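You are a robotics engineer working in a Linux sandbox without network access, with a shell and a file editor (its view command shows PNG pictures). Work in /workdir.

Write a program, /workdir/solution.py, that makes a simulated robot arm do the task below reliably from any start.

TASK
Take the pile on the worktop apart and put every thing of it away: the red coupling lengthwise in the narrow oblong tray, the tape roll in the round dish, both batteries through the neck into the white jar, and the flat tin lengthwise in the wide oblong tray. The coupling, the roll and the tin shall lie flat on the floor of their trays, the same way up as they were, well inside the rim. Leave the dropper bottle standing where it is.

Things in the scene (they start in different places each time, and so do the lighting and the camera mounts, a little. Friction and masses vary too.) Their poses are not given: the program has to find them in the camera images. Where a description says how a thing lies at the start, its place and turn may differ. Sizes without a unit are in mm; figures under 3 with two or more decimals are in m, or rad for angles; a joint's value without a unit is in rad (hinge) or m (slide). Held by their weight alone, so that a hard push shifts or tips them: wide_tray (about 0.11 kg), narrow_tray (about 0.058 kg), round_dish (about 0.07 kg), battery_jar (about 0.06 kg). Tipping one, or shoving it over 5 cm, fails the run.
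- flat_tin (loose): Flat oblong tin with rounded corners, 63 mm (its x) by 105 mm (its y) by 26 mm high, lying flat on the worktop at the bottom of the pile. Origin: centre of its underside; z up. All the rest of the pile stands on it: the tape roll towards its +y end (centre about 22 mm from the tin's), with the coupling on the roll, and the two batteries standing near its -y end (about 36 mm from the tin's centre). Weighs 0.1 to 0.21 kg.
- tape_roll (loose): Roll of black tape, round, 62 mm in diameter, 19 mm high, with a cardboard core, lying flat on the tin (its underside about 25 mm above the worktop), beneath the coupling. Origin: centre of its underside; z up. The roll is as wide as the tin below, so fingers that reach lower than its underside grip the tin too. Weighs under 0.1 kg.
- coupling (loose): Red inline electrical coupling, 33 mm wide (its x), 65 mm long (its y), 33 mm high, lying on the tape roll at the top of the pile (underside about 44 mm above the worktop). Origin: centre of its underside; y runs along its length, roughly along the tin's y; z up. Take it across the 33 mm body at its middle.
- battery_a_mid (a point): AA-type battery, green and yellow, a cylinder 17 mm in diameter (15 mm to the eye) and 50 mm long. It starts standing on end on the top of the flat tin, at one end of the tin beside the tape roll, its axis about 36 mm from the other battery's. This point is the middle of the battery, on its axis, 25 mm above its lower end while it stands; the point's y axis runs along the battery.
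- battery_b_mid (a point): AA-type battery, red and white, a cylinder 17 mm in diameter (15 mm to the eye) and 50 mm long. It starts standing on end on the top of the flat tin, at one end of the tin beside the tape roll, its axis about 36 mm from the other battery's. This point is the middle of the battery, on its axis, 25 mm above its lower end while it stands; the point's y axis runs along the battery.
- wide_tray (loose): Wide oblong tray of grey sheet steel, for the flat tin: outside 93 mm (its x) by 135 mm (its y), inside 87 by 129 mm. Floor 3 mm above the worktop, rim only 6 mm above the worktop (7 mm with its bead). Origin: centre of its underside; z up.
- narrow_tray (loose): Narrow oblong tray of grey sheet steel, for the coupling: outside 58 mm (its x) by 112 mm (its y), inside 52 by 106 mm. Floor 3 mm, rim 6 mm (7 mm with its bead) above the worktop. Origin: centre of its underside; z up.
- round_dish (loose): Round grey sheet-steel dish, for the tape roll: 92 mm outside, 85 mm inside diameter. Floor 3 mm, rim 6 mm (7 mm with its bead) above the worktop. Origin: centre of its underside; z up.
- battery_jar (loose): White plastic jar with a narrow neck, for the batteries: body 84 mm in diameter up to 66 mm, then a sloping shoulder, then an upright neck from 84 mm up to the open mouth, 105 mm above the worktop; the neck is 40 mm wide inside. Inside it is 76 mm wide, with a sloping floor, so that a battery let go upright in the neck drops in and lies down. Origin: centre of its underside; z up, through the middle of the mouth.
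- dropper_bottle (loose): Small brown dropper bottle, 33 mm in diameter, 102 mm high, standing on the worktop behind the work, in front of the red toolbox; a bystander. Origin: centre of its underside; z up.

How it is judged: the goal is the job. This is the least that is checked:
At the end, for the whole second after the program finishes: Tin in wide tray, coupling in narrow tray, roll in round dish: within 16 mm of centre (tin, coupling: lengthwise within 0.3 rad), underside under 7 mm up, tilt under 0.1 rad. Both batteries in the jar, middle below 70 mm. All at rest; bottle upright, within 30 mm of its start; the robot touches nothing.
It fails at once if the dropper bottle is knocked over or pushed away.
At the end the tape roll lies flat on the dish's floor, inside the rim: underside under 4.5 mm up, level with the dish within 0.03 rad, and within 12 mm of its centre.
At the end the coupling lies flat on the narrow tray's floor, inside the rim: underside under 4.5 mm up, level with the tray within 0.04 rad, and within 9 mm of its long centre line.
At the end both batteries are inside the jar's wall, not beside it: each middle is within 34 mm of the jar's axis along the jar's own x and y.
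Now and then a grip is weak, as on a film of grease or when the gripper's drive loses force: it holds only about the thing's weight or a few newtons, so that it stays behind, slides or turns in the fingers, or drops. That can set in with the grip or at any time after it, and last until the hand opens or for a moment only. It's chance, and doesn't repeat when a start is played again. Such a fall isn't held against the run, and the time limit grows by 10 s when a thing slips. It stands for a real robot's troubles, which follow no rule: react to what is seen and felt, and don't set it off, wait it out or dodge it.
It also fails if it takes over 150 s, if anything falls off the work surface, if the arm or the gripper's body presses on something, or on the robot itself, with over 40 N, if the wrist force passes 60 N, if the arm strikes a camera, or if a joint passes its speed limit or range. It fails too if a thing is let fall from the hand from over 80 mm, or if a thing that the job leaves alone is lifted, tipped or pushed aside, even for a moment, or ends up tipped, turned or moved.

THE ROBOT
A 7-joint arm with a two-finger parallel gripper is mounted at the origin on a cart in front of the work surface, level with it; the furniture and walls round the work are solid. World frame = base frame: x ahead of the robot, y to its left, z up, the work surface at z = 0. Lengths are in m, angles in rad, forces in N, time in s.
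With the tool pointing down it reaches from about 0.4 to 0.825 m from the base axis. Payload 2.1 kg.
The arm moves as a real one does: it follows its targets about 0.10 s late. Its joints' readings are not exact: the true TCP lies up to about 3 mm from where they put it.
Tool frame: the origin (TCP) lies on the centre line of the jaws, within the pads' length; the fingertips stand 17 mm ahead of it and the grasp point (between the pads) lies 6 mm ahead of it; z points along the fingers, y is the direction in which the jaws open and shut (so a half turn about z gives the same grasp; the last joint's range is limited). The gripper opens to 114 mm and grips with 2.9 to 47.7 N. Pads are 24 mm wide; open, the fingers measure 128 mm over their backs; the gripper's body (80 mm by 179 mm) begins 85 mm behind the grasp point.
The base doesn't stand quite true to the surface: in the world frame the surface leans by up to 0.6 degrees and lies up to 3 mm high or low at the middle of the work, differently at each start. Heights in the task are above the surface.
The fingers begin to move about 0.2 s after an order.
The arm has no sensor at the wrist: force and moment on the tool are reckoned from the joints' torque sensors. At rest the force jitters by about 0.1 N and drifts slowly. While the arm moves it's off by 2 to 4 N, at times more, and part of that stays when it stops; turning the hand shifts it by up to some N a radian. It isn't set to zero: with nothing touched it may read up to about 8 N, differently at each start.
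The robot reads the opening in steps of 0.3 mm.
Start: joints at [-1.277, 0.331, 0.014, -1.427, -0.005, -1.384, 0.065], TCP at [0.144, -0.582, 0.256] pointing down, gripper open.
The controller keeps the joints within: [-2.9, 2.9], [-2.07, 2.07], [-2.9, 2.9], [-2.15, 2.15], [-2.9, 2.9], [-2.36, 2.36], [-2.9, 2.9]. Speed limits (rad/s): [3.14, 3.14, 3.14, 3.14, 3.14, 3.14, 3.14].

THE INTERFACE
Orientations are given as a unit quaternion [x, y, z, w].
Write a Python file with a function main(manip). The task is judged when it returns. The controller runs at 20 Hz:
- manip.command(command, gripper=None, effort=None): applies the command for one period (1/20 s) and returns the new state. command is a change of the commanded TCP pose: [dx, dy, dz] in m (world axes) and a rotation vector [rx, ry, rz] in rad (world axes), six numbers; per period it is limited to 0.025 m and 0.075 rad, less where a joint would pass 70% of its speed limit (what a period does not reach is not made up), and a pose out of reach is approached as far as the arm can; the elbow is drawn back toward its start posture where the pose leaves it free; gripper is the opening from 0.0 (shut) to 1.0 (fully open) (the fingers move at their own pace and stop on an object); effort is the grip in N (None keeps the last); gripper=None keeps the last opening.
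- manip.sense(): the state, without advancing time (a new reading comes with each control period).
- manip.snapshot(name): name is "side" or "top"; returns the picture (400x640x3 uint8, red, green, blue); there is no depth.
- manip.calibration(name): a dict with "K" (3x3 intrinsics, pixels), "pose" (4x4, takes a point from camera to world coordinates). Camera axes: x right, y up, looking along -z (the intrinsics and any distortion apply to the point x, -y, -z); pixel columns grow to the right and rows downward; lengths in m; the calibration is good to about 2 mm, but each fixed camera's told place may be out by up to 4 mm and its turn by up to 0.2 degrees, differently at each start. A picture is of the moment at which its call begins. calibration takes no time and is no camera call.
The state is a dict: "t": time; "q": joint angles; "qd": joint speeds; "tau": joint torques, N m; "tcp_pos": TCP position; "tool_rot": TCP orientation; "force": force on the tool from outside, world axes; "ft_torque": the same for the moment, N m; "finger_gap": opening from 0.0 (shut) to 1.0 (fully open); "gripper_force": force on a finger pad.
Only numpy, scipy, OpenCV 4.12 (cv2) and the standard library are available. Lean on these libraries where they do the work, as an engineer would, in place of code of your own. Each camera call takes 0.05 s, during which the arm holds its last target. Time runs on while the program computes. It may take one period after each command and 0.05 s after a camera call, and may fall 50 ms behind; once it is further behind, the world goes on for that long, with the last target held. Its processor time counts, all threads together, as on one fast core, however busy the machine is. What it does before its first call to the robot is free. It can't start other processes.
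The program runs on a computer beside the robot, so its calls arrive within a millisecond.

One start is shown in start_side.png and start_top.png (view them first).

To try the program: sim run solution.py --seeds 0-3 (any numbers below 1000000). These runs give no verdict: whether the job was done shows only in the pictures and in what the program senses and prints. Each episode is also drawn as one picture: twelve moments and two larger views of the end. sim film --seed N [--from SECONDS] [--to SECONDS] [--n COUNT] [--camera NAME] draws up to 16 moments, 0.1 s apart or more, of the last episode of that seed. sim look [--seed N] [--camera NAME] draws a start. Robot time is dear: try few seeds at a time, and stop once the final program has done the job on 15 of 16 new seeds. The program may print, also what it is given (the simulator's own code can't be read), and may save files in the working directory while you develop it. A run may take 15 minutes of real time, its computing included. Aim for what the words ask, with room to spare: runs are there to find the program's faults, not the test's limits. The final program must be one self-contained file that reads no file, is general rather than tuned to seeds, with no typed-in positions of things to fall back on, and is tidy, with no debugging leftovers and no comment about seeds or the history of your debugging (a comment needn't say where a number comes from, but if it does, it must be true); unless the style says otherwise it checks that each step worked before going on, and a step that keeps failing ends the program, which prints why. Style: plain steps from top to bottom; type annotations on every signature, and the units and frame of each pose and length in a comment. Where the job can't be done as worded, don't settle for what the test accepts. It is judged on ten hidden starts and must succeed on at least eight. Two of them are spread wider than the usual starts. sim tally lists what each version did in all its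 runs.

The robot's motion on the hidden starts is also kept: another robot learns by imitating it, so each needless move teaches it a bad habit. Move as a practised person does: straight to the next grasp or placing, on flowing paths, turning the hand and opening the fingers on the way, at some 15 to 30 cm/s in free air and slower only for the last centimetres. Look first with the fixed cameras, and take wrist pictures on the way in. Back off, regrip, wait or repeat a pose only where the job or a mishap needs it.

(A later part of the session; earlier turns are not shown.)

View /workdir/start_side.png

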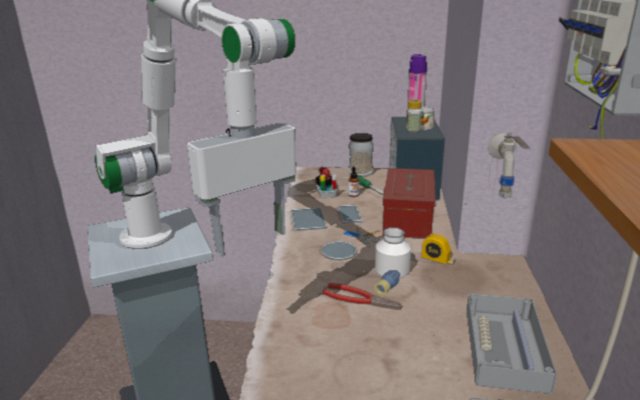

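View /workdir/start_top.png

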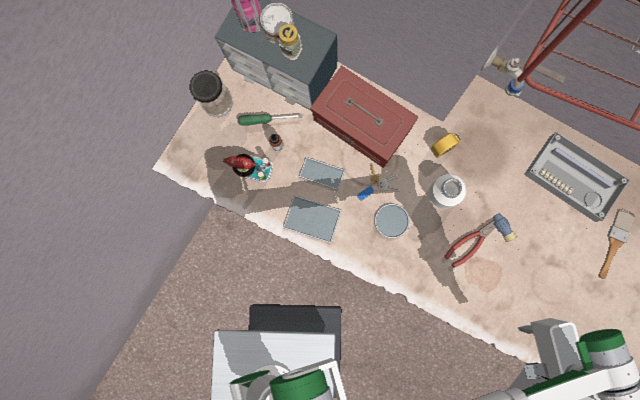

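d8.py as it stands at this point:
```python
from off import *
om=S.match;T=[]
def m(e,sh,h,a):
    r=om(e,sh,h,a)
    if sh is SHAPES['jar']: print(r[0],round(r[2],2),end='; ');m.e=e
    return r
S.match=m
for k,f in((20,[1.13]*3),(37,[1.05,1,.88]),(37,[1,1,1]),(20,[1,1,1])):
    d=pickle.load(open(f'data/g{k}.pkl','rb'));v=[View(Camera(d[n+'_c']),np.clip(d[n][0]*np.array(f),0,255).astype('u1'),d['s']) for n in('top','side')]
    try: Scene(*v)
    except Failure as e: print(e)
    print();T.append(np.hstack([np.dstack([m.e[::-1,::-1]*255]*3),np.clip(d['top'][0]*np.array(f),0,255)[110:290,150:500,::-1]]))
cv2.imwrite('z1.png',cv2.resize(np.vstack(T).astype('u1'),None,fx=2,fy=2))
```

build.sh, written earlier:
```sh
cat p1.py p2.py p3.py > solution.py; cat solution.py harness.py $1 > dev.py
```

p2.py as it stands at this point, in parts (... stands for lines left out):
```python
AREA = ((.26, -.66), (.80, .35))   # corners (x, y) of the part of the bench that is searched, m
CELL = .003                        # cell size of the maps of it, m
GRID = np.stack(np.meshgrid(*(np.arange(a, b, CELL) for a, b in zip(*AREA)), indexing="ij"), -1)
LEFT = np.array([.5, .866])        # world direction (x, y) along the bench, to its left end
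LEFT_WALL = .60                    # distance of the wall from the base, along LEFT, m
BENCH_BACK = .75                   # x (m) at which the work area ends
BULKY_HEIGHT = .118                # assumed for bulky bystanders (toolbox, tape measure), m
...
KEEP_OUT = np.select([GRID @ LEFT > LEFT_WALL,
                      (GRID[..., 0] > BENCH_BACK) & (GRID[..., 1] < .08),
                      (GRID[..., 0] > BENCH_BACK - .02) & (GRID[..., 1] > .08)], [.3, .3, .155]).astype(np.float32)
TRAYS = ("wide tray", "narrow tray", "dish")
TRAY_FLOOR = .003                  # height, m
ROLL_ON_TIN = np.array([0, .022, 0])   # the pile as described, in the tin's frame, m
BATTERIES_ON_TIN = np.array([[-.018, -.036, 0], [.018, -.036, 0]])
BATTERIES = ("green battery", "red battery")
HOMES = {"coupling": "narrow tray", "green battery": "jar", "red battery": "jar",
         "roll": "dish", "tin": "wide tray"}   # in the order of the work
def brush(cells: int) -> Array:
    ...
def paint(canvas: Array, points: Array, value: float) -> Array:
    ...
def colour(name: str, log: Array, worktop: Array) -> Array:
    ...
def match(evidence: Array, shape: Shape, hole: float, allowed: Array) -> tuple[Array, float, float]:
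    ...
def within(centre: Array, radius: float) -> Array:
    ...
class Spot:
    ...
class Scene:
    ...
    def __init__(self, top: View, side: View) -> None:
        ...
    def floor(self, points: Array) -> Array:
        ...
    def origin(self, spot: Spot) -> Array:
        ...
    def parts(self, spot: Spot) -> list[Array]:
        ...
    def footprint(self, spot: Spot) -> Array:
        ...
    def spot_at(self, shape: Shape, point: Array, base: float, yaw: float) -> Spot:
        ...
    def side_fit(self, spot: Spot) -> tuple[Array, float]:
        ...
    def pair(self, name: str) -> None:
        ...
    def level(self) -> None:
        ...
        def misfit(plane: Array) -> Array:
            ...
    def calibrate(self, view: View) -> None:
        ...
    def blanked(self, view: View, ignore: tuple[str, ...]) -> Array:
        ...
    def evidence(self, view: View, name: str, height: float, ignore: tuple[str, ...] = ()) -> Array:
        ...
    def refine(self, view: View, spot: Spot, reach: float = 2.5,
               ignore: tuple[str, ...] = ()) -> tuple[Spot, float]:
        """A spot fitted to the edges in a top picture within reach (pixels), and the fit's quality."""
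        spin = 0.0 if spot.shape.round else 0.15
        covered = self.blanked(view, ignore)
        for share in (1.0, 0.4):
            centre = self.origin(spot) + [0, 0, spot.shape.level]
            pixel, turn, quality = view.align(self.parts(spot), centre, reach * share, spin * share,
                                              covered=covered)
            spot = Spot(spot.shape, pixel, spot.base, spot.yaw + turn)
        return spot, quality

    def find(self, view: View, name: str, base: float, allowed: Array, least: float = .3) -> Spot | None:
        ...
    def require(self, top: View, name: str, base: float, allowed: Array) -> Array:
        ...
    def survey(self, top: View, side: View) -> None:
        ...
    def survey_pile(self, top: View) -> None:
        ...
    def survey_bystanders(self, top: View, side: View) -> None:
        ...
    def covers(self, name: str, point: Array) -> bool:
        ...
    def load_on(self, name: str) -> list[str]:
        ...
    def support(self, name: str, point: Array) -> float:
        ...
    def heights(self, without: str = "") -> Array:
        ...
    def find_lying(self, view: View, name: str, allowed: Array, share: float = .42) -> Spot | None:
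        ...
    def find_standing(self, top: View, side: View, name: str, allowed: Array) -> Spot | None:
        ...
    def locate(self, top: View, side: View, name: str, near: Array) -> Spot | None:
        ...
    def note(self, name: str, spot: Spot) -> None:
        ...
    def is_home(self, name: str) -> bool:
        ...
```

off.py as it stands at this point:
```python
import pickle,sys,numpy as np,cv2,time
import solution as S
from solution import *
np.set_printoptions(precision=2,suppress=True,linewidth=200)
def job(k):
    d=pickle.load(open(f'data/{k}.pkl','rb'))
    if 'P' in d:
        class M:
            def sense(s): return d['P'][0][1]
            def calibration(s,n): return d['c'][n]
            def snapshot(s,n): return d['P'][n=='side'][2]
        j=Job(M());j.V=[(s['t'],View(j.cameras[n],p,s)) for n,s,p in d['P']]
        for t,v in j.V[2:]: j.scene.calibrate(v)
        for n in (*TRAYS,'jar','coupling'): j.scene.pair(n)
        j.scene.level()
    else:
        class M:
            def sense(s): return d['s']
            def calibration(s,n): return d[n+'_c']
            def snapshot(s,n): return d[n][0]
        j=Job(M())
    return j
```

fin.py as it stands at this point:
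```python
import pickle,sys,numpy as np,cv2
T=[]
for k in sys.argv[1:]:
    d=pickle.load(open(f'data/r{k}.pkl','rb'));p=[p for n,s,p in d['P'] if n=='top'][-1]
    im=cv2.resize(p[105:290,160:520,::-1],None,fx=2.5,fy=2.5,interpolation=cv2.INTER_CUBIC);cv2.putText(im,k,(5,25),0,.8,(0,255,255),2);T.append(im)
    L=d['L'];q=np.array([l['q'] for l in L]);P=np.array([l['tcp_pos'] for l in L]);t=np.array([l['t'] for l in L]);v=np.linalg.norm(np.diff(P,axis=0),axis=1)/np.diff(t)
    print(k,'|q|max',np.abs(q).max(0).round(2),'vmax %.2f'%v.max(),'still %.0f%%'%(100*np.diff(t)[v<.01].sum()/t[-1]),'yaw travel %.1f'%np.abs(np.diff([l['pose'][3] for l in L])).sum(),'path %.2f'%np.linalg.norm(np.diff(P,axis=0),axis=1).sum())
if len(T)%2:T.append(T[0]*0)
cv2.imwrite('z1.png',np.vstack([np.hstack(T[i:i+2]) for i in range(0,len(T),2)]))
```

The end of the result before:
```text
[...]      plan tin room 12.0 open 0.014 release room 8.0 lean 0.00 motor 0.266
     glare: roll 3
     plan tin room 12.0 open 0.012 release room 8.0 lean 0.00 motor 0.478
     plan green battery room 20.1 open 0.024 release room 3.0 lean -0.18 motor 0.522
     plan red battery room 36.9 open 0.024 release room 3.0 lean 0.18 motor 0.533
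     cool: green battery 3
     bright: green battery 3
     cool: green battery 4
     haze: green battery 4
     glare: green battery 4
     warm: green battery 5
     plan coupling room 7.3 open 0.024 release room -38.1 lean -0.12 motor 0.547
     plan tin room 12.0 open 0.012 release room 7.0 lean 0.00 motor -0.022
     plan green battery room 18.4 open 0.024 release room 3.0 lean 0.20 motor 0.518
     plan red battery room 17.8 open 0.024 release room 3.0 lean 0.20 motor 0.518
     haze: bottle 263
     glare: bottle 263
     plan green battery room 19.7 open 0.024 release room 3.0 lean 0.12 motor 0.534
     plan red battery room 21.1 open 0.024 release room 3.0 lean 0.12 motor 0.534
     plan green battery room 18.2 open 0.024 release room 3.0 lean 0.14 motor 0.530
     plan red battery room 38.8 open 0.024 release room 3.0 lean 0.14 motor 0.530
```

```bash
cd /workdir && python d3.py | grep -B3 -E 'FAIL|wide tray|battery [45]$' | head -40; cat > d8.py <<'E'
from off import *
om=S.match
def m(e,sh,h,a):
    r=om(e,sh,h,a)
    if sh is SHAPES['jar']: print(r[0]*1000,round(r[2],2),end='; ');m.e=e
    return r
S.match=m;T=[]
for k,f in((20,[1.13]*3),(20,[1,1,1])):
    d=pickle.load(open(f'data/g{k}.pkl','rb'));v=[View(Camera(d[n+'_c']),np.clip(d[n][0]*np.array(f),0,255).astype('u1'),d['s']) for n in('top','side')]
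    try: s=Scene(*v);print(s.origin(s.spots['jar'])*1000)
    except Failure as e: print(e)
    print();T.append(np.hstack([np.dstack([m.e[::-1,::-1]*255]*3),np.clip(d['top'][0]*np.array(f),0,255)[110:290,150:500,::-1]]))
cv2.imwrite('z1.png',cv2.resize(np.vstack(T).astype('u1'),None,fx=2,fy=2))
E
python d8.py
```

View /workdir/z1.png

```text
3 rel [ -0.  27. -18. -36.  18. -38.] bottle [ 0.58 -0.11]
4 rel [  4.  26. -17. -33.  17. -36.] bottle [ 0.67 -0.06]
5 rel [ -3.  29. -17. -36.  17. -35.] bottle [ 0.63 -0.13]
     bright: wide tray 3
--
15 rel [ -5.  26. -17. -33.  17. -32.] bottle [ 0.63 -0.11]
16 rel [  1.  22. -17. -39.  17. -39.] bottle [ 0.57 -0.13]
17 rel [  1.  28. -19. -34.  19. -35.] bottle [ 0.59 -0.09]
     bright: FAIL the jar is not to be seen
--
35 rel [  0.  27. -19. -32.  19. -36.] bottle [ 0.49 -0.16]
36 rel [  0.  28. -18. -29.  18. -35.] bottle [ 0.65 -0.11]
     bright: green battery 3
     cool: green battery 4
     haze: green battery 4
     glare: green battery 4
37 rel [ -1.  28. -18. -33.  18. -37.] bottle [ 0.63 -0.09]
38 rel [ -4.  26. -17. -36.  17. -35.] bottle [ 0.61 -0.14]
39 rel [  0.  26. -18. -36.  18. -39.] bottle [ 0.65 -0.1 ]
     warm: green battery 5
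[599. 225.] 0.46; [607.13 244.44   0.  ]

[608. 243.] 0.5; [606.94 244.31   0.  ]
```

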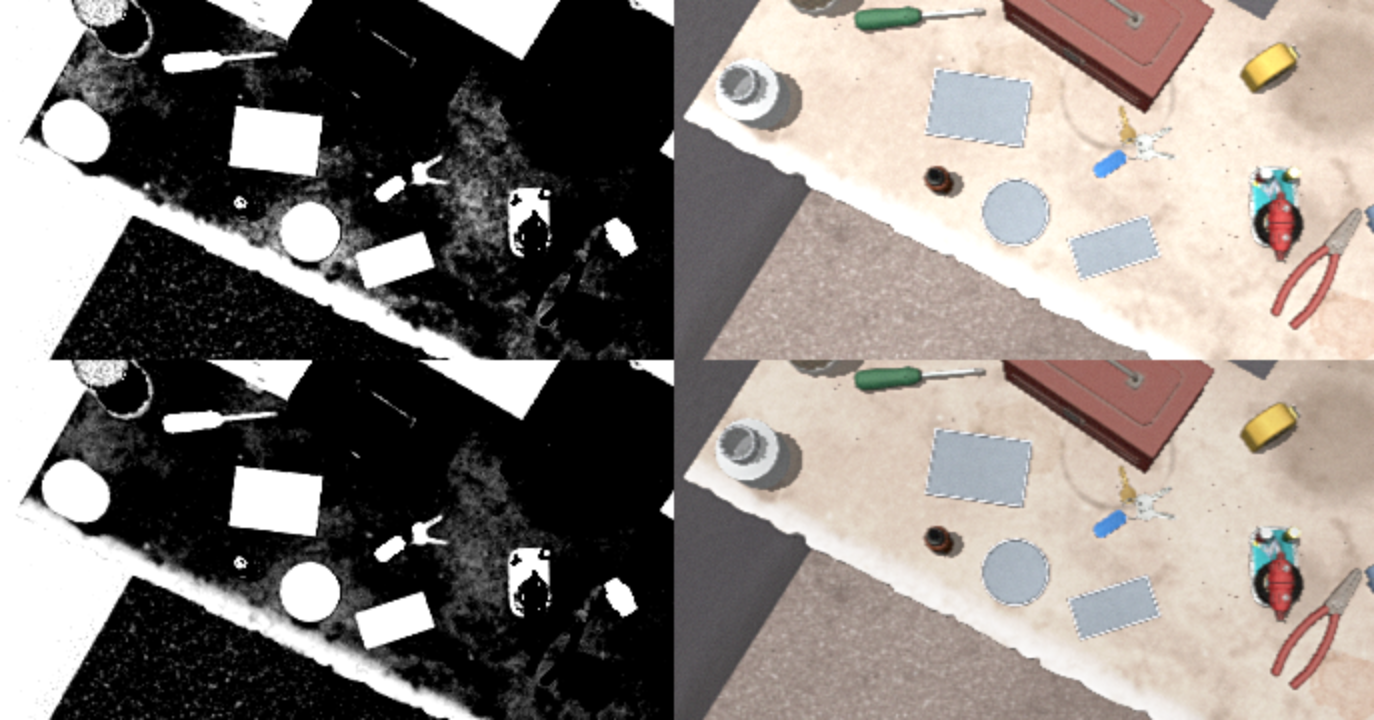

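```bash
cd /workdir && sed -i 's/((20,\[1.13\]\*3),(20,\[1,1,1\]))/((17,[1.13]*3),(17,[1,1,1]))/' d8.py && sed -i 's/^S.match=m;/osf=Scene.side_fit\ndef sf(s,p):\n    r=osf(s,p);print("side",s.origin(p)*1000,round(r[1],2));return r\nScene.side_fit=sf\nS.match=m;/' d8.py && python d8.py
```

```text
[599. 156.] 0.35; [605.   9.] 0.35; [710.  72.] 0.33; [ 449. -489.] 0.32; [ 341. -198.] 0.32; [ 749. -408.] 0.28; [446.  12.] 0.28; [494. 123.] 0.27; [449. -96.] 0.27; [500. 201.] 0.27; side [ 498.1  -390.77    0.  ] 0.34
side [ 498.1  -390.77    0.  ] 0.34
side [ 498.1  -390.77    0.  ] 0.34
the jar is not to be seen

[446. -96.] 0.64; side [445.6  -93.68   0.  ] 0.48
side [ 498.38 -390.81    0.  ] 0.32
side [445.6  -93.68   0.  ] 0.48
[445.6  -93.68   0.  ]
```

```bash
cd /workdir && cat >> d8.py <<'E'
d=pickle.load(open('data/g17.pkl','rb'));v=View(s.top,np.clip(d['top'][0]*1.13,0,255).astype('u1'),d['s'])
for r in (4,5.5,7):
    sp,q=s.refine(v,s.spot_at(SHAPES['jar'],np.array([.449,-.096]),0,0),r);print(r,s.origin(sp)*1000,q)
print(sorted([(round(np.median(pickle.load(open(f'data/g{k}.pkl','rb'))['top'][0][170:230,280:400,0])),k) for k in range(48)]))
E
python d8.py | tail -4
```

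View /workdir/z1.png

```text
4 [444.15 -93.     0.  ] 0.5089914798736572
5.5 [444.06 -92.93   0.  ] 0.4925299882888794
7 [444.31 -93.22   0.  ] 0.47968652844429016
[(160, 29), (164, 44), (183, 23), (186, 18), (209, 39), (210, 10), (210, 22), (213, 16), (214, 0), (215, 1), (215, 14), (216, 33), (216, 35), (217, 24), (218, 45), (219, 11), (219, 41), (220, 3), (220, 20), (220, 40), (221, 38), (221, 47), (222, 21), (223, 31), (223, 34), (223, 36), (223, 42), (223, 46), (224, 43), (225, 2), (225, 7), (226, 28), (226, 30), (227, 9), (227, 13), (227, 25), (228, 19), (229, 12), (230, 6), (232, 17), (232, 32), (233, 4), (233, 27), (233, 37), (234, 15), (237, 8), (237, 26), (239, 5)]
```

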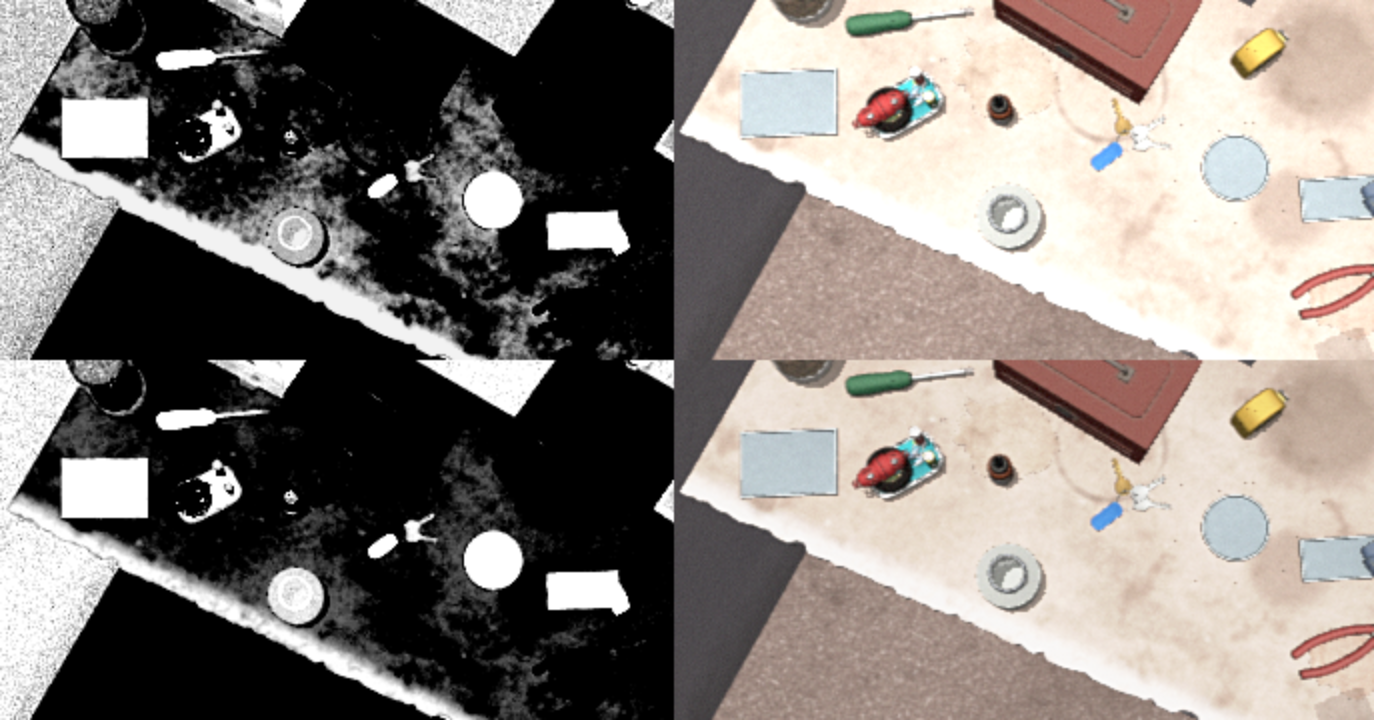

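```bash
cd /workdir && python - <<'E'
s=open('p2.py').read()
old=s[s.index('        for share in (1.0, 0.4):'):s.index('            spot = Spot(spot.shape, pixel, spot.base')]
s=s.replace(old,'''        for shift, twist in ((reach, spin), (min(.4 * reach, 1.6), .4 * spin)):   # coarse, then fine
            centre = self.origin(spot) + [0, 0, spot.shape.level]
            pixel, turn, quality = view.align(self.parts(spot), centre, shift, twist, covered=covered)
''')
open('p2.py','w').write(s)
E
sh build.sh; python d3.py | grep -B1 -E 'FAIL|INCOMP'; for s in 105 132 133; do sim run dev.py --seeds $s | cut -c1-300; done
```

```text
seed 105: ran (56.13 s, 0.58 s of it while the program computed)
  peaks (forces smoothed over 0.04 s; joint_speed as a share of its limit): {'wrist_N': 15.74, 'joint_speed': 0.22}
  printed:
      7.5 touched above goal 72.3
    coupling: its way is blocked; taking it back
    10.8 place coupling False dz 43.2
      12.4 searched {'roll': (array([594.7,  59.2,  26.2]), np.float64(0.0)), 'green battery': (array([603.3,   1.2,  26.4]), np.float64(0.0)), 'red battery': (array([636.4,  17.8,  26.3]), np.float64(0.0)), 'tin': (array([604.3,  40.2,   1.2]), np.float64(0.47)), 'coupling': (array([593.9,  61.7,  
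      17.6 touched above goal 72.1
    coupling: its way is blocked; taking it back
    21.1 place coupling False dz 44.7
      22.7 searched {'roll': (array([594.7,  58.9,  26.2]), np.float64(0.0)), 'green battery': (array([603.1,   1.1,  26.4]), np.float64(0.0)), 'red battery': (array([636.1,  17.8,  26.4]), np.float64(0.0)), 'tin': (array([604. ,  40.1,   1.3]), np.float64(0.47)), 'coupling': (array([594.2,  61.7,  
      27.9 touched above goal 72.2
    coupling: its way is blocked; taking it back
    31.4 place coupling False dz 44.6
      33.0 searched {'roll': (array([594.4,  58.9,  26.3]), np.float64(0.0)), 'green battery': (array([602.9,   1.1,  26.5]), np.float64(0.0)), 'red battery': (array([636. ,  17.8,  26.5]), np.float64(0.0)), 'tin': (array([603.8,  40.1,   1.4]), np.float64(0.47)), 'coupling': (array([594.2,  61.7,  
      35.5 stopped above goal 42.6
    coupling: the grip is weak; setting it down to grip again
    36.1 place coupling False dz 45.8
      39.3 touched above goal 72.2
    coupling: its way is blocked; taking it back
    42.8 place coupling False dz 43.3
      44.4 searched {'roll': (array([594.4,  58.9,  26.4]), np.float64(0.0)), 'green battery': (array([602.8,   1.1,  26.5]), np.float64(0.0)), 'red battery': (array([635.9,  17.8,  26.5]), np.float64(0.0)), 'tin': (array([603.7,  40.1,   1.4]), np.float64(0.47)), 'coupling': (array([593.5,  61.4,  
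      49.6 touched above goal 72.2
    coupling: its way is blocked; taking it back
    53.0 place coupling False dz 44.6
      54.6 searched {'roll': (array([594. ,  59. ,  26.4]), np.float64(0.0)), 'green battery': (array([602.9,   1.1,  26.6]), np.float64(0.0)), 'red battery': (array([635.9,  17.8,  26.5]), np.float64(0.0)), 'tin': (array([603.7,  40.1,   1.5]), np.float64(0.47)), 'coupling': (array([593.8,  60.4,  
    Stopped: no success with the coupling in 6 tries
    log 328393 cam [array([ 0.3, -2.1, -1.5]), array([-0.3,  0.8,  1.9])] [18, 18]
    weak force at [35.5] 7
seed 105 drawn, picture: /workdir/pics/film_77_105.png
1 run
seed 132: ran (32.12 s, 0.23 s of it while the program computed)
  peaks (forces smoothed over 0.04 s; joint_speed as a share of its limit): {'wrist_N': 23.86, 'joint_speed': 0.57}
  printed:
    3.9 pick coupling True room 7.3 gap 33.0 [-106.3   -6.7]
      8.2 touched above goal 20.1
    8.5 place coupling True dz 22.4
        seen coupling True [ 1.4 -7.6] 0.02
    13.7 place green battery True dz 71.4
    18.4 place red battery True dz 70.4
    23.3 place roll True dz 2.9
      29.0 touched above goal 1.4
        seen roll True [-0.1 -1.3] 
    29.3 place tin True dz 3.3
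        seen tin True [1.7 2. ] -0.00
    Everything is put away.
    log 327996 cam [array([-0.5,  3.5,  1.8]), array([ 3.5, -3.2, -1.1])] [12, 12]
seed 132 drawn, picture: /workdir/pics/film_78_132.png
1 run
seed 133: ran (34.33 s, 0.23 s of it while the program computed)
  peaks (forces smoothed over 0.04 s; joint_speed as a share of its limit): {'wrist_N': 4.25, 'joint_speed': 0.5}
  printed:
    5.6 place coupling True dz 2.4
    7.8 pick green battery True room 20.2 gap 16.1 [-103.2   11.6]
        seen coupling True [ 0.2 -0.3] -0.01
    11.8 place green battery True dz 71.1
    15.1 pick red battery True room 17.7 gap 16.1 [-103.2   11.5]
    18.7 place red battery True dz 70.8
    25.4 place roll True dz 3.1
        seen roll True [-1.  -0.7] 
    31.8 place tin True dz 2.7
        seen tin True [ 0.6 -1.1] 0.00
    Everything is put away.
    log 328819 cam [array([-0.8, -1.4,  0.4]), array([ 1.6, -0. ,  2.4])] [10, 12]
seed 133 drawn, picture: /workdir/pics/film_79_133.png
1 run
```

View /workdir/pics/film_77_105.png

View /workdir/pics/film_78_132.png

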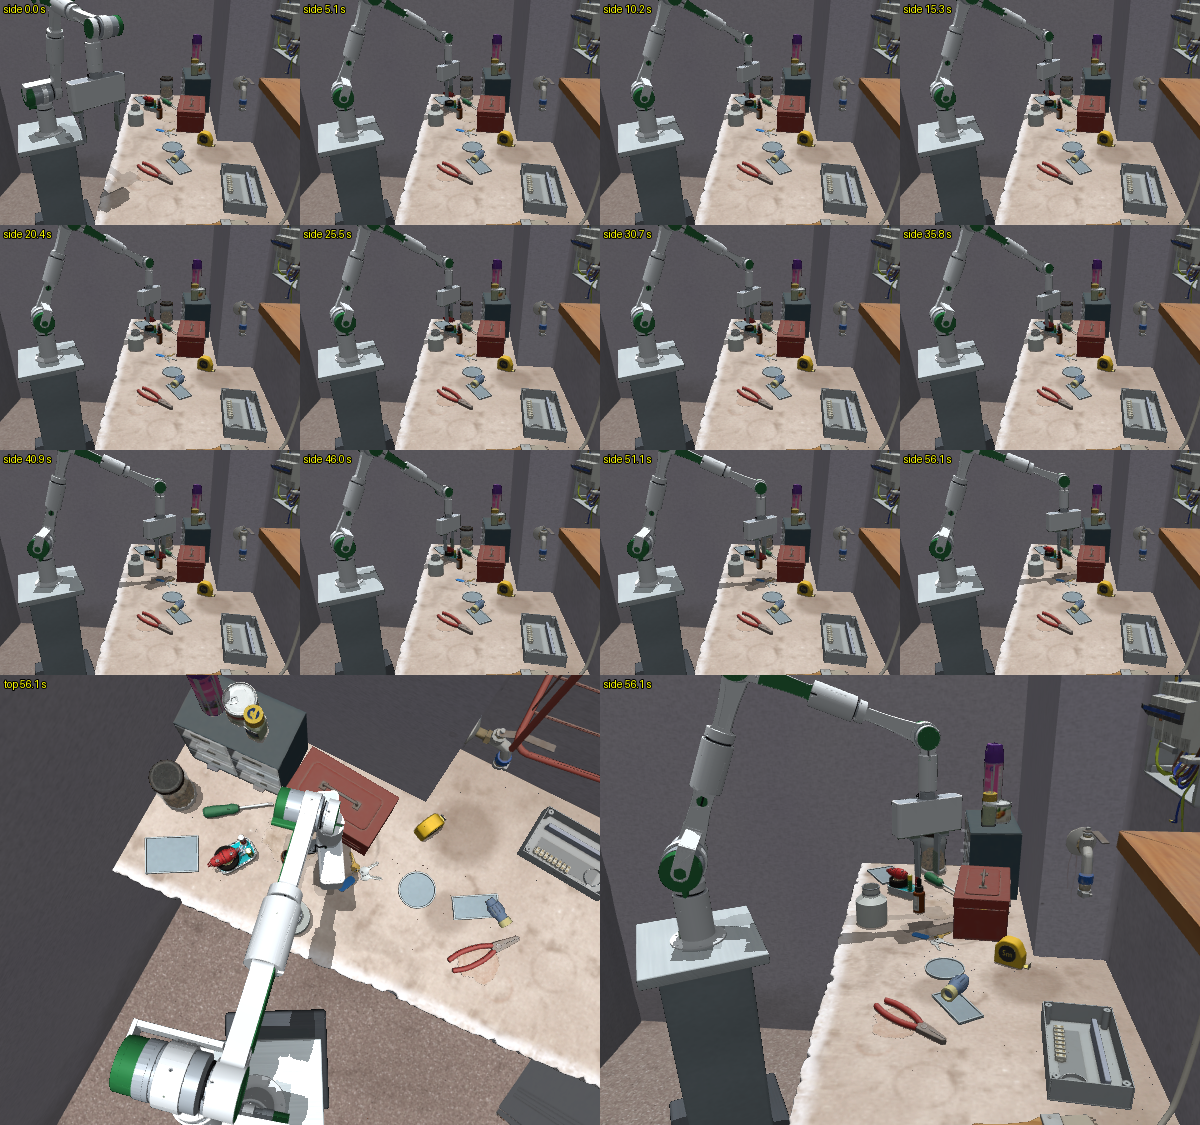

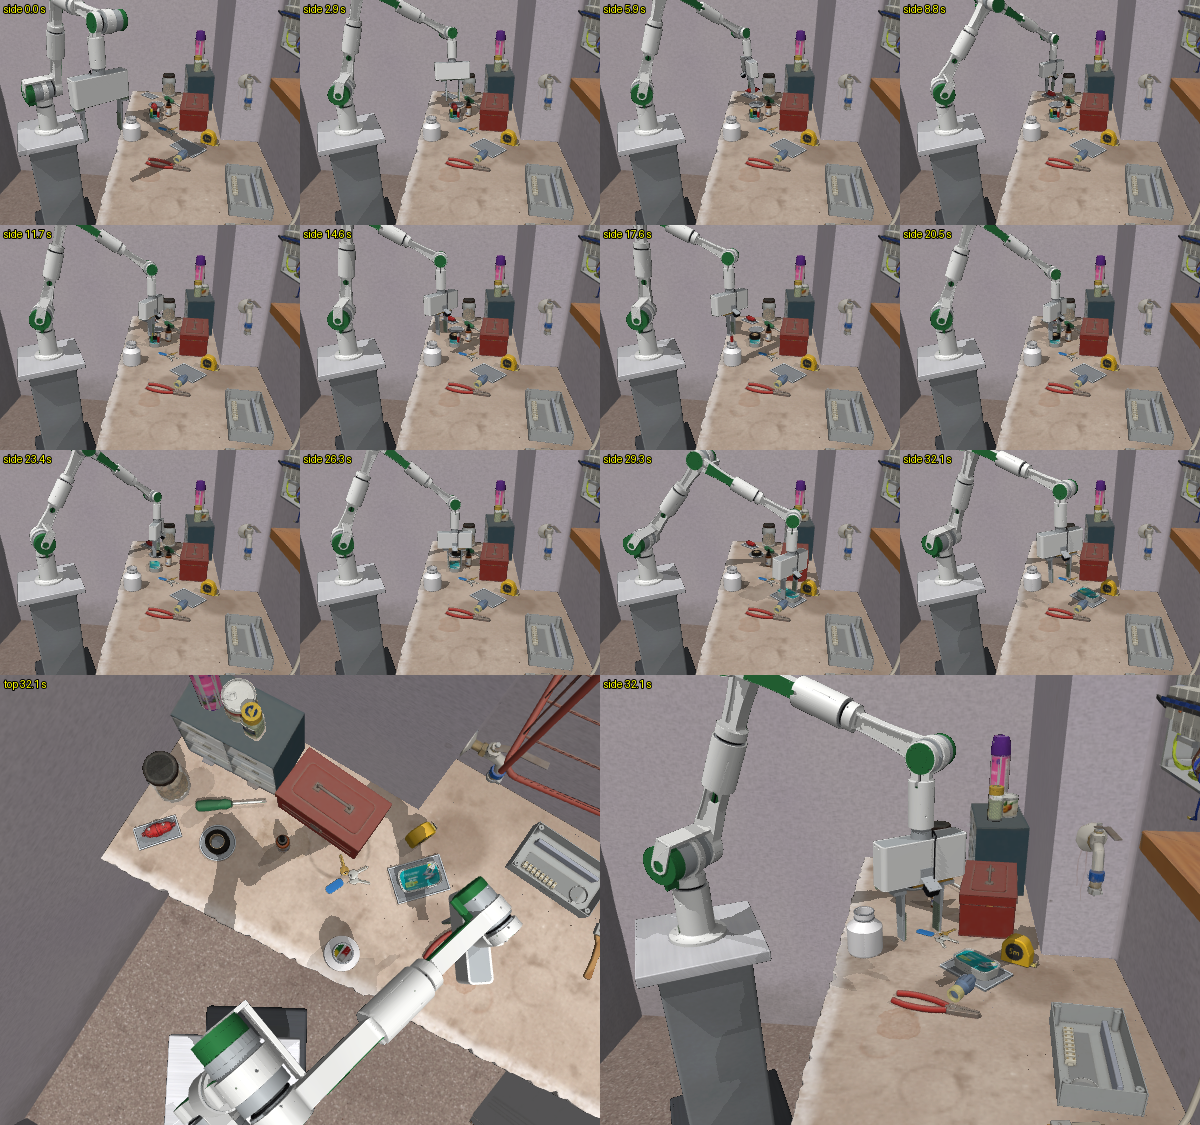

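```bash
cd /workdir && cat > e1.py <<'E'
from off import *
T=[]
for k in ('r328393','r327996','r328819','g3'):
    j=job(k);sc=j.scene;d=pickle.load(open(f'data/{k}.pkl','rb'))
    pics={n:([p for m,s,p in d['P'] if m==n][0] if 'P' in d else d[n][0]) for n in('top','side')};row=[]
    print(k,{n:((sc.origin(s)*1000).round(),round(s.yaw,2)) for n,s in sc.spots.items() if n in TRAYS})
    for P in ([.46,-.53,.05],[.74,.19,.07]):
      for n,c in(('top',sc.top),('side',sc.side)):
        u=c.project(np.array(P)).round().astype(int);im=cv2.resize(pics[n][u[1]-40:u[1]+40,u[0]-40:u[0]+40,::-1],None,fx=5,fy=5,interpolation=cv2.INTER_CUBIC)
        cv2.putText(im,str(u-40),(5,20),0,.6,(0,255,255),1);row.append(im)
    T.append(np.hstack(row))
cv2.imwrite('z1.png',np.vstack(T))
for k in('328393','327996'):
    d=pickle.load(open(f'data/r{k}.pkl','rb'))
    for l in d['L']:
        if (7.1<l['t']<7.7 if k=='328393' else 7.7<l['t']<8.5): print(round(l['t'],2),l['tcp_pos']*1000,l['force'],l['ft_torque'],l['pose'][3:])
E
python e1.py
```

View /workdir/z1.png

```text
r328393 {'wide tray': (array([614., 203.,   1.]), np.float64(-0.01)), 'narrow tray': (array([ 458., -547.,    3.]), np.float64(0.03)), 'dish': (array([ 504., -406.,    3.]), np.float64(0.0))}
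r327996 {'wide tray': (array([ 551., -442.,    3.]), np.float64(0.31)), 'narrow tray': (array([650., 217.,   2.]), np.float64(0.36)), 'dish': (array([627.,  63.,   2.]), np.float64(0.0))}
r328819 {'wide tray': (array([571., -38.,  -1.]), np.float64(0.06)), 'narrow tray': (array([ 503., -451.,   -1.]), np.float64(0.29)), 'dish': (array([595., 110.,  -1.]), np.float64(0.0))}
g3 {'wide tray': (array([ 472., -124.,    0.]), np.float64(0.07)), 'narrow tray': (array([560., 123.,   0.]), np.float64(2.87)), 'dish': (array([ 401., -327.,    0.]), np.float64(0.0))}
7.15 [ 476.23 -466.13  142.12] [2.33 0.54 1.23] [-0.32  0.35  0.38] [-1.49  0.  ]
7.2 [ 473.19 -479.88  137.01] [1.39 0.33 1.5 ] [-0.3   0.27  0.24] [-1.5  0. ]
7.25 [ 469.98 -493.73  129.6 ] [0.64 1.25 2.05] [-0.63  0.28 -0.  ] [-1.51  0.  ]
7.3 [ 467.   -507.37  120.57] [2.79 1.37 1.23] [-0.6   0.45  0.33] [-1.52  0.  ]
7.35 [ 462.76 -519.67  111.01] [ 1.97 -1.11  2.02] [-0.66  0.64  0.5 ] [-1.53  0.  ]
7.4 [ 458.79 -520.45  102.32] [ 0.76 18.51 18.71] [2.99 0.94 0.69] [-1.53  0.  ]
7.45 [ 461.41 -519.78   91.59] [ 2.43 12.22  4.47] [2.08 0.7  0.51] [-1.54  0.  ]
7.5 [ 462.21 -519.62   88.45] [ 1.73 11.69 -4.81] [1.73 0.34 0.23] [-1.54  0.  ]
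7.55 [ 462.   -519.88   93.77] [ 0.86 13.77 -1.37] [3.16 0.5  0.26] [-1.54  0.  ]
7.6 [ 462.18 -519.92   95.08] [ 0.69 13.25 -1.46] [2.56 0.65 0.3 ] [-1.54  0.  ]
7.65 [ 462.41 -519.89   95.98] [ 1.01 12.48 -3.  ] [2.31 0.53 0.29] [-1.53  0.  ]
7.72 [653.61 211.13 108.97] [ 1.61 -2.66  0.58] [-0.2  -0.18 -0.25] [ 1.93 -0.12]
7.78 [652.81 212.53 105.89] [ 2.26 -2.35  0.93] [-0.23 -0.31 -0.16] [ 1.93 -0.12]
7.83 [653.02 213.46 100.87] [ 1.68 -2.99  0.51] [-0.18 -0.14 -0.23] [ 1.93 -0.12]
7.88 [655.07 214.15  92.73] [ 1.35 -1.82  1.21] [-0.19 -0.27 -0.17] [ 1.93 -0.12]
7.92 [656.14 214.42  82.68] [ 2.57 -1.24  0.08] [-0.13 -0.26 -0.1 ] [ 1.93 -0.12]
7.97 [655.17 213.7   72.  ] [2.58 0.3  0.17] [-0.1  -0.24  0.14] [ 1.93 -0.12]
8.03 [654.02 212.79  61.38] [ 1.65 -0.54  0.27] [-0.16 -0.26 -0.01] [ 1.93 -0.12]
8.07 [653.02 211.91  51.6 ] [ 1.74 -2.18 -0.39] [-0.22 -0.2  -0.12] [ 1.93 -0.12]
8.12 [657.53 210.63  46.97] [ 2.79 -4.98  8.37] [-0.38 -0.23 -0.47] [ 1.93 -0.12]
8.18 [662.67 211.83  45.66] [-2.53 -0.41 19.01] [ 0.4  -1.19 -0.08] [ 1.93 -0.12]
8.22 [661.43 212.12  46.05] [ 3.36 -1.45  6.3 ] [ 0.09 -0.89 -0.28] [ 1.93 -0.12]
8.38 [656.64 211.83  46.9 ] [ 4.44 -0.88  3.35] [ 0.13 -0.53  0.03] [ 1.93 -0.12]
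8.43 [656.11 211.83  47.04] [ 4.14 -0.4   3.83] [ 0.2  -0.45  0.08] [ 1.93 -0.12]
8.47 [656.   211.85  47.06] [ 5.14 -1.19  4.27] [ 0.11 -0.53  0.05] [ 1.93 -0.12]
```

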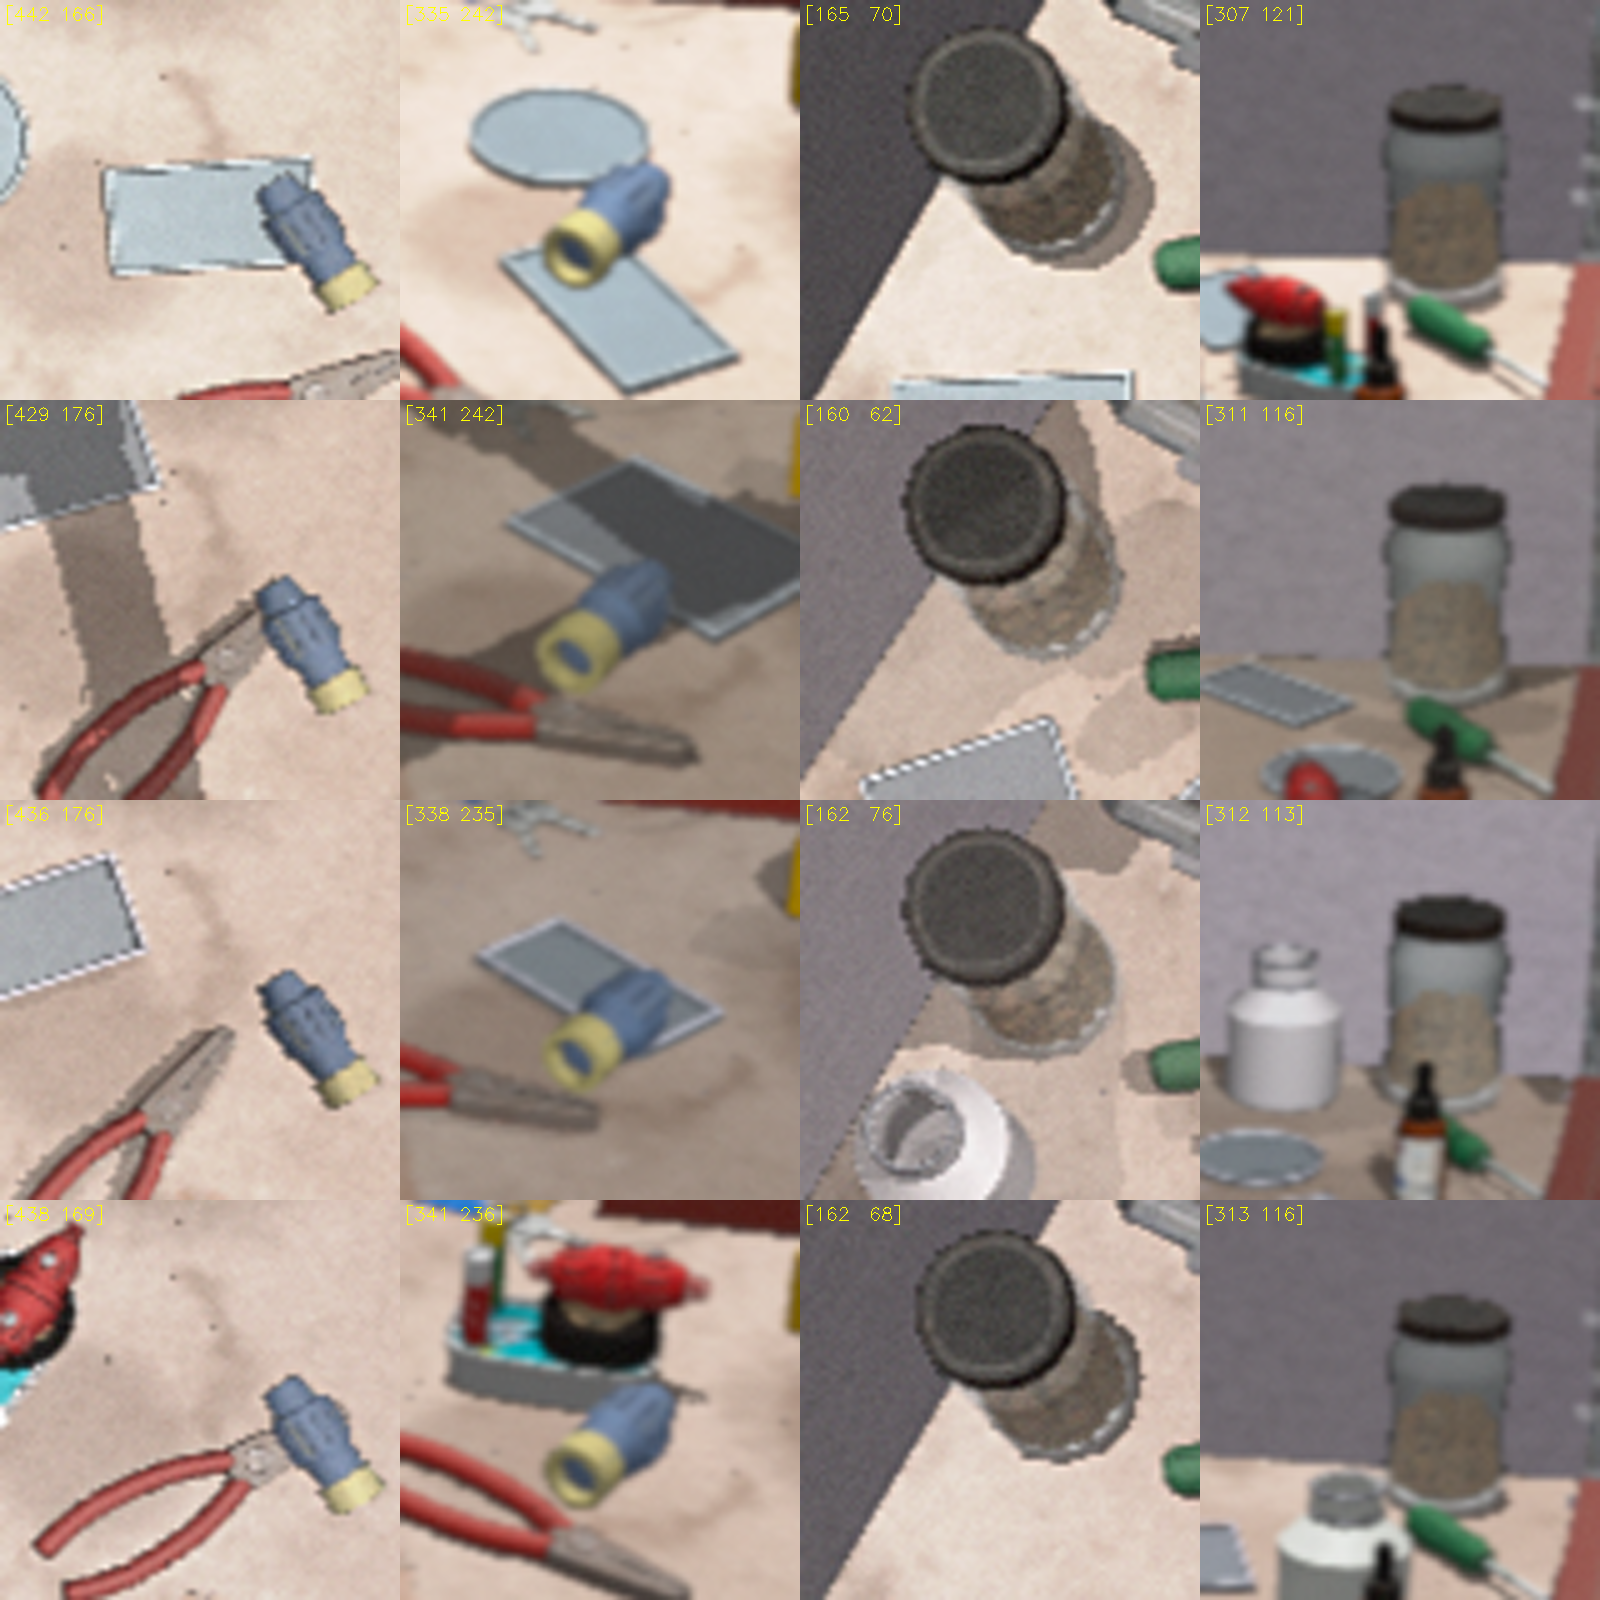

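```bash
cd /workdir && cat > e2.py <<'E'
from off import *
def tri(sc,a,b):
    A=np.c_[sc.top.ray(np.array(a)),-sc.side.ray(np.array(b))];t=np.linalg.lstsq(A,sc.side.origin-sc.top.origin,rcond=None)[0]
    return (sc.top.origin+t[0]*A[:,0])*1000,np.linalg.norm(A@t-(sc.side.origin-sc.top.origin))*1000
sc=job('r328393').scene
f=lambda o,p:np.array(o)+(np.array(p)-2)/5
print('yellow',tri(sc,f([442,166],[350,290]),f([335,242],[582-400,247])))
print('blue end',tri(sc,f([442,166],[282,188]),f([335,242],[645-400,185])))
print('glass lid',tri(sc,f([165,70],[987-800,102]),f([307,121],[1445-1200,103])))
r=sc.top.ray(f([165,70],[987-800,102]));print(sc.top.origin,sc.side.origin)
c=np.array([[.75,.2,.15],[.79,.2,.15]]);print(sc.top.project(c))
R=[]
for k in range(48):
    s=job(f'g{k}').scene
    for n,p in s.spots.items():
        if n in(*TRAYS,'jar','tin'):
            o=s.origin(p)
            if o[1]<-.43 or (o[1]>.12 and o[0]>.58): R.append((round(o[1],3),k,n,(o[:2]*1000).round(),round(p.yaw%np.pi,2)))
for r in sorted(R,key=lambda r:r[0]): print(r)
E
python e2.py
```

```text
yellow (array([ 411.17, -593.07,   76.57]), np.float64(3.0475572897370293))
blue end (array([ 464.29, -562.58,   76.37]), np.float64(2.1728274618721444))
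glass lid (array([770.36, 179.78, 141.72]), np.float64(0.8264748087471587))
[ 0.33 -0.16  1.38] [-0.03 -1.39  0.67]
[[193.15  97.05]
 [193.15  81.69]]
(np.float64(-0.543), 17, 'narrow tray', array([ 459., -543.]), np.float64(0.03))
(np.float64(-0.525), 34, 'narrow tray', array([ 462., -525.]), np.float64(2.8))
(np.float64(-0.523), 7, 'dish', array([ 459., -523.]), np.float64(0.0))
(np.float64(-0.519), 16, 'wide tray', array([ 413., -519.]), np.float64(3.12))
(np.float64(-0.506), 32, 'wide tray', array([ 416., -506.]), np.float64(0.13))
(np.float64(-0.503), 38, 'dish', array([ 498., -503.]), np.float64(0.0))
(np.float64(-0.499), 31, 'dish', array([ 410., -499.]), np.float64(0.0))
(np.float64(-0.488), 5, 'wide tray', array([ 448., -488.]), np.float64(2.97))
(np.float64(-0.487), 23, 'dish', array([ 425., -487.]), np.float64(0.0))
(np.float64(-0.486), 10, 'dish', array([ 443., -486.]), np.float64(0.0))
(np.float64(-0.484), 6, 'wide tray', array([ 536., -484.]), np.float64(3.05))
(np.float64(-0.48), 18, 'wide tray', array([ 451., -480.]), np.float64(3.11))
(np.float64(-0.48), 24, 'jar', array([ 409., -480.]), np.float64(0.0))
(np.float64(-0.469), 21, 'narrow tray', array([ 502., -469.]), np.float64(3.13))
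(np.float64(-0.464), 27, 'wide tray', array([ 515., -464.]), np.float64(0.26))
(np.float64(-0.464), 37, 'wide tray', array([ 536., -464.]), np.float64(2.89))
(np.float64(-0.461), 12, 'narrow tray', array([ 520., -461.]), np.float64(0.33))
(np.float64(-0.461), 13, 'wide tray', array([ 435., -461.]), np.float64(0.07))
(np.float64(-0.459), 28, 'narrow tray', array([ 534., -459.]), np.float64(0.03))
(np.float64(-0.458), 35, 'dish', array([ 531., -458.]), np.float64(0.0))
(np.float64(-0.454), 20, 'tin', array([ 468., -454.]), np.float64(1.65))
(np.float64(-0.45), 39, 'jar', array([ 464., -450.]), np.float64(0.0))
(np.float64(-0.45), 45, 'narrow tray', array([ 502., -450.]), np.float64(0.29))
(np.float64(-0.448), 15, 'jar', array([ 529., -448.]), np.float64(0.0))
(np.float64(-0.448), 44, 'wide tray', array([ 552., -448.]), np.float64(0.31))
(np.float64(-0.447), 30, 'dish', array([ 522., -447.]), np.float64(0.0))
(np.float64(-0.445), 36, 'narrow tray', array([ 503., -445.]), np.float64(0.06))
(np.float64(-0.445), 43, 'dish', array([ 552., -445.]), np.float64(0.0))
(np.float64(-0.442), 42, 'jar', array([ 457., -442.]), np.float64(0.0))
(np.float64(-0.439), 8, 'wide tray', array([ 548., -439.]), np.float64(0.23))
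(np.float64(-0.437), 25, 'jar', array([ 537., -437.]), np.float64(0.0))
(np.float64(-0.436), 2, 'dish', array([ 501., -436.]), np.float64(0.0))
(np.float64(-0.432), 47, 'wide tray', array([ 447., -432.]), np.float64(0.39))
(np.float64(-0.431), 19, 'wide tray', array([ 410., -431.]), np.float64(0.19))
(np.float64(0.124), 29, 'wide tray', array([612., 124.]), np.float64(3.03))
(np.float64(0.125), 47, 'tin', array([615., 125.]), np.float64(2.46))
(np.float64(0.13), 32, 'tin', array([607., 130.]), np.float64(2.92))
(np.float64(0.133), 42, 'wide tray', array([617., 133.]), np.float64(3.07))
(np.float64(0.136), 1, 'wide tray', array([605., 136.]), np.float64(0.36))
(np.float64(0.138), 0, 'tin', array([611., 138.]), np.float64(1.59))
(np.float64(0.145), 22, 'narrow tray', array([605., 145.]), np.float64(0.17))
(np.float64(0.149), 14, 'dish', array([612., 149.]), np.float64(0.0))
(np.float64(0.173), 38, 'wide tray', array([593., 173.]), np.float64(0.4))
(np.float64(0.177), 26, 'narrow tray', array([582., 177.]), np.float64(0.01))
(np.float64(0.179), 43, 'tin', array([588., 179.]), np.float64(0.68))
(np.float64(0.182), 7, 'wide tray', array([587., 182.]), np.float64(2.92))
(np.float64(0.185), 4, 'dish', array([592., 185.]), np.float64(0.0))
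(np.float64(0.185), 35, 'tin', array([619., 185.]), np.float64(0.63))
(np.float64(0.186), 18, 'dish', array([593., 186.]), np.float64(0.0))
(np.float64(0.188), 21, 'jar', array([611., 188.]), np.float64(0.0))
(np.float64(0.19), 9, 'wide tray', array([615., 190.]), np.float64(0.21))
(np.float64(0.193), 6, 'jar', array([588., 193.]), np.float64(0.0))
(np.float64(0.193), 31, 'wide tray', array([592., 193.]), np.float64(2.86))
(np.float64(0.204), 25, 'wide tray', array([627., 204.]), np.float64(0.08))
(np.float64(0.208), 17, 'wide tray', array([618., 208.]), np.float64(3.13))
(np.float64(0.209), 2, 'jar', array([587., 209.]), np.float64(0.0))
(np.float64(0.209), 39, 'wide tray', array([618., 209.]), np.float64(0.33))
(np.float64(0.211), 44, 'narrow tray', array([652., 211.]), np.float64(0.36))
(np.float64(0.214), 12, 'jar', array([587., 214.]), np.float64(0.0))
(np.float64(0.215), 34, 'wide tray', array([606., 215.]), np.float64(2.91))
(np.float64(0.217), 8, 'narrow tray', array([606., 217.]), np.float64(3.05))
(np.float64(0.221), 40, 'narrow tray', array([621., 221.]), np.float64(0.28))
(np.float64(0.227), 11, 'jar', array([603., 227.]), np.float64(0.0))
(np.float64(0.229), 27, 'narrow tray', array([613., 229.]), np.float64(3.07))
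(np.float64(0.229), 45, 'jar', array([666., 229.]), np.float64(0.0))
(np.float64(0.23), 30, 'jar', array([653., 230.]), np.float64(0.0))
(np.float64(0.237), 46, 'jar', array([608., 237.]), np.float64(0.0))
(np.float64(0.242), 47, 'jar', array([611., 242.]), np.float64(0.0))
(np.float64(0.244), 20, 'jar', array([607., 244.]), np.float64(0.0))
```

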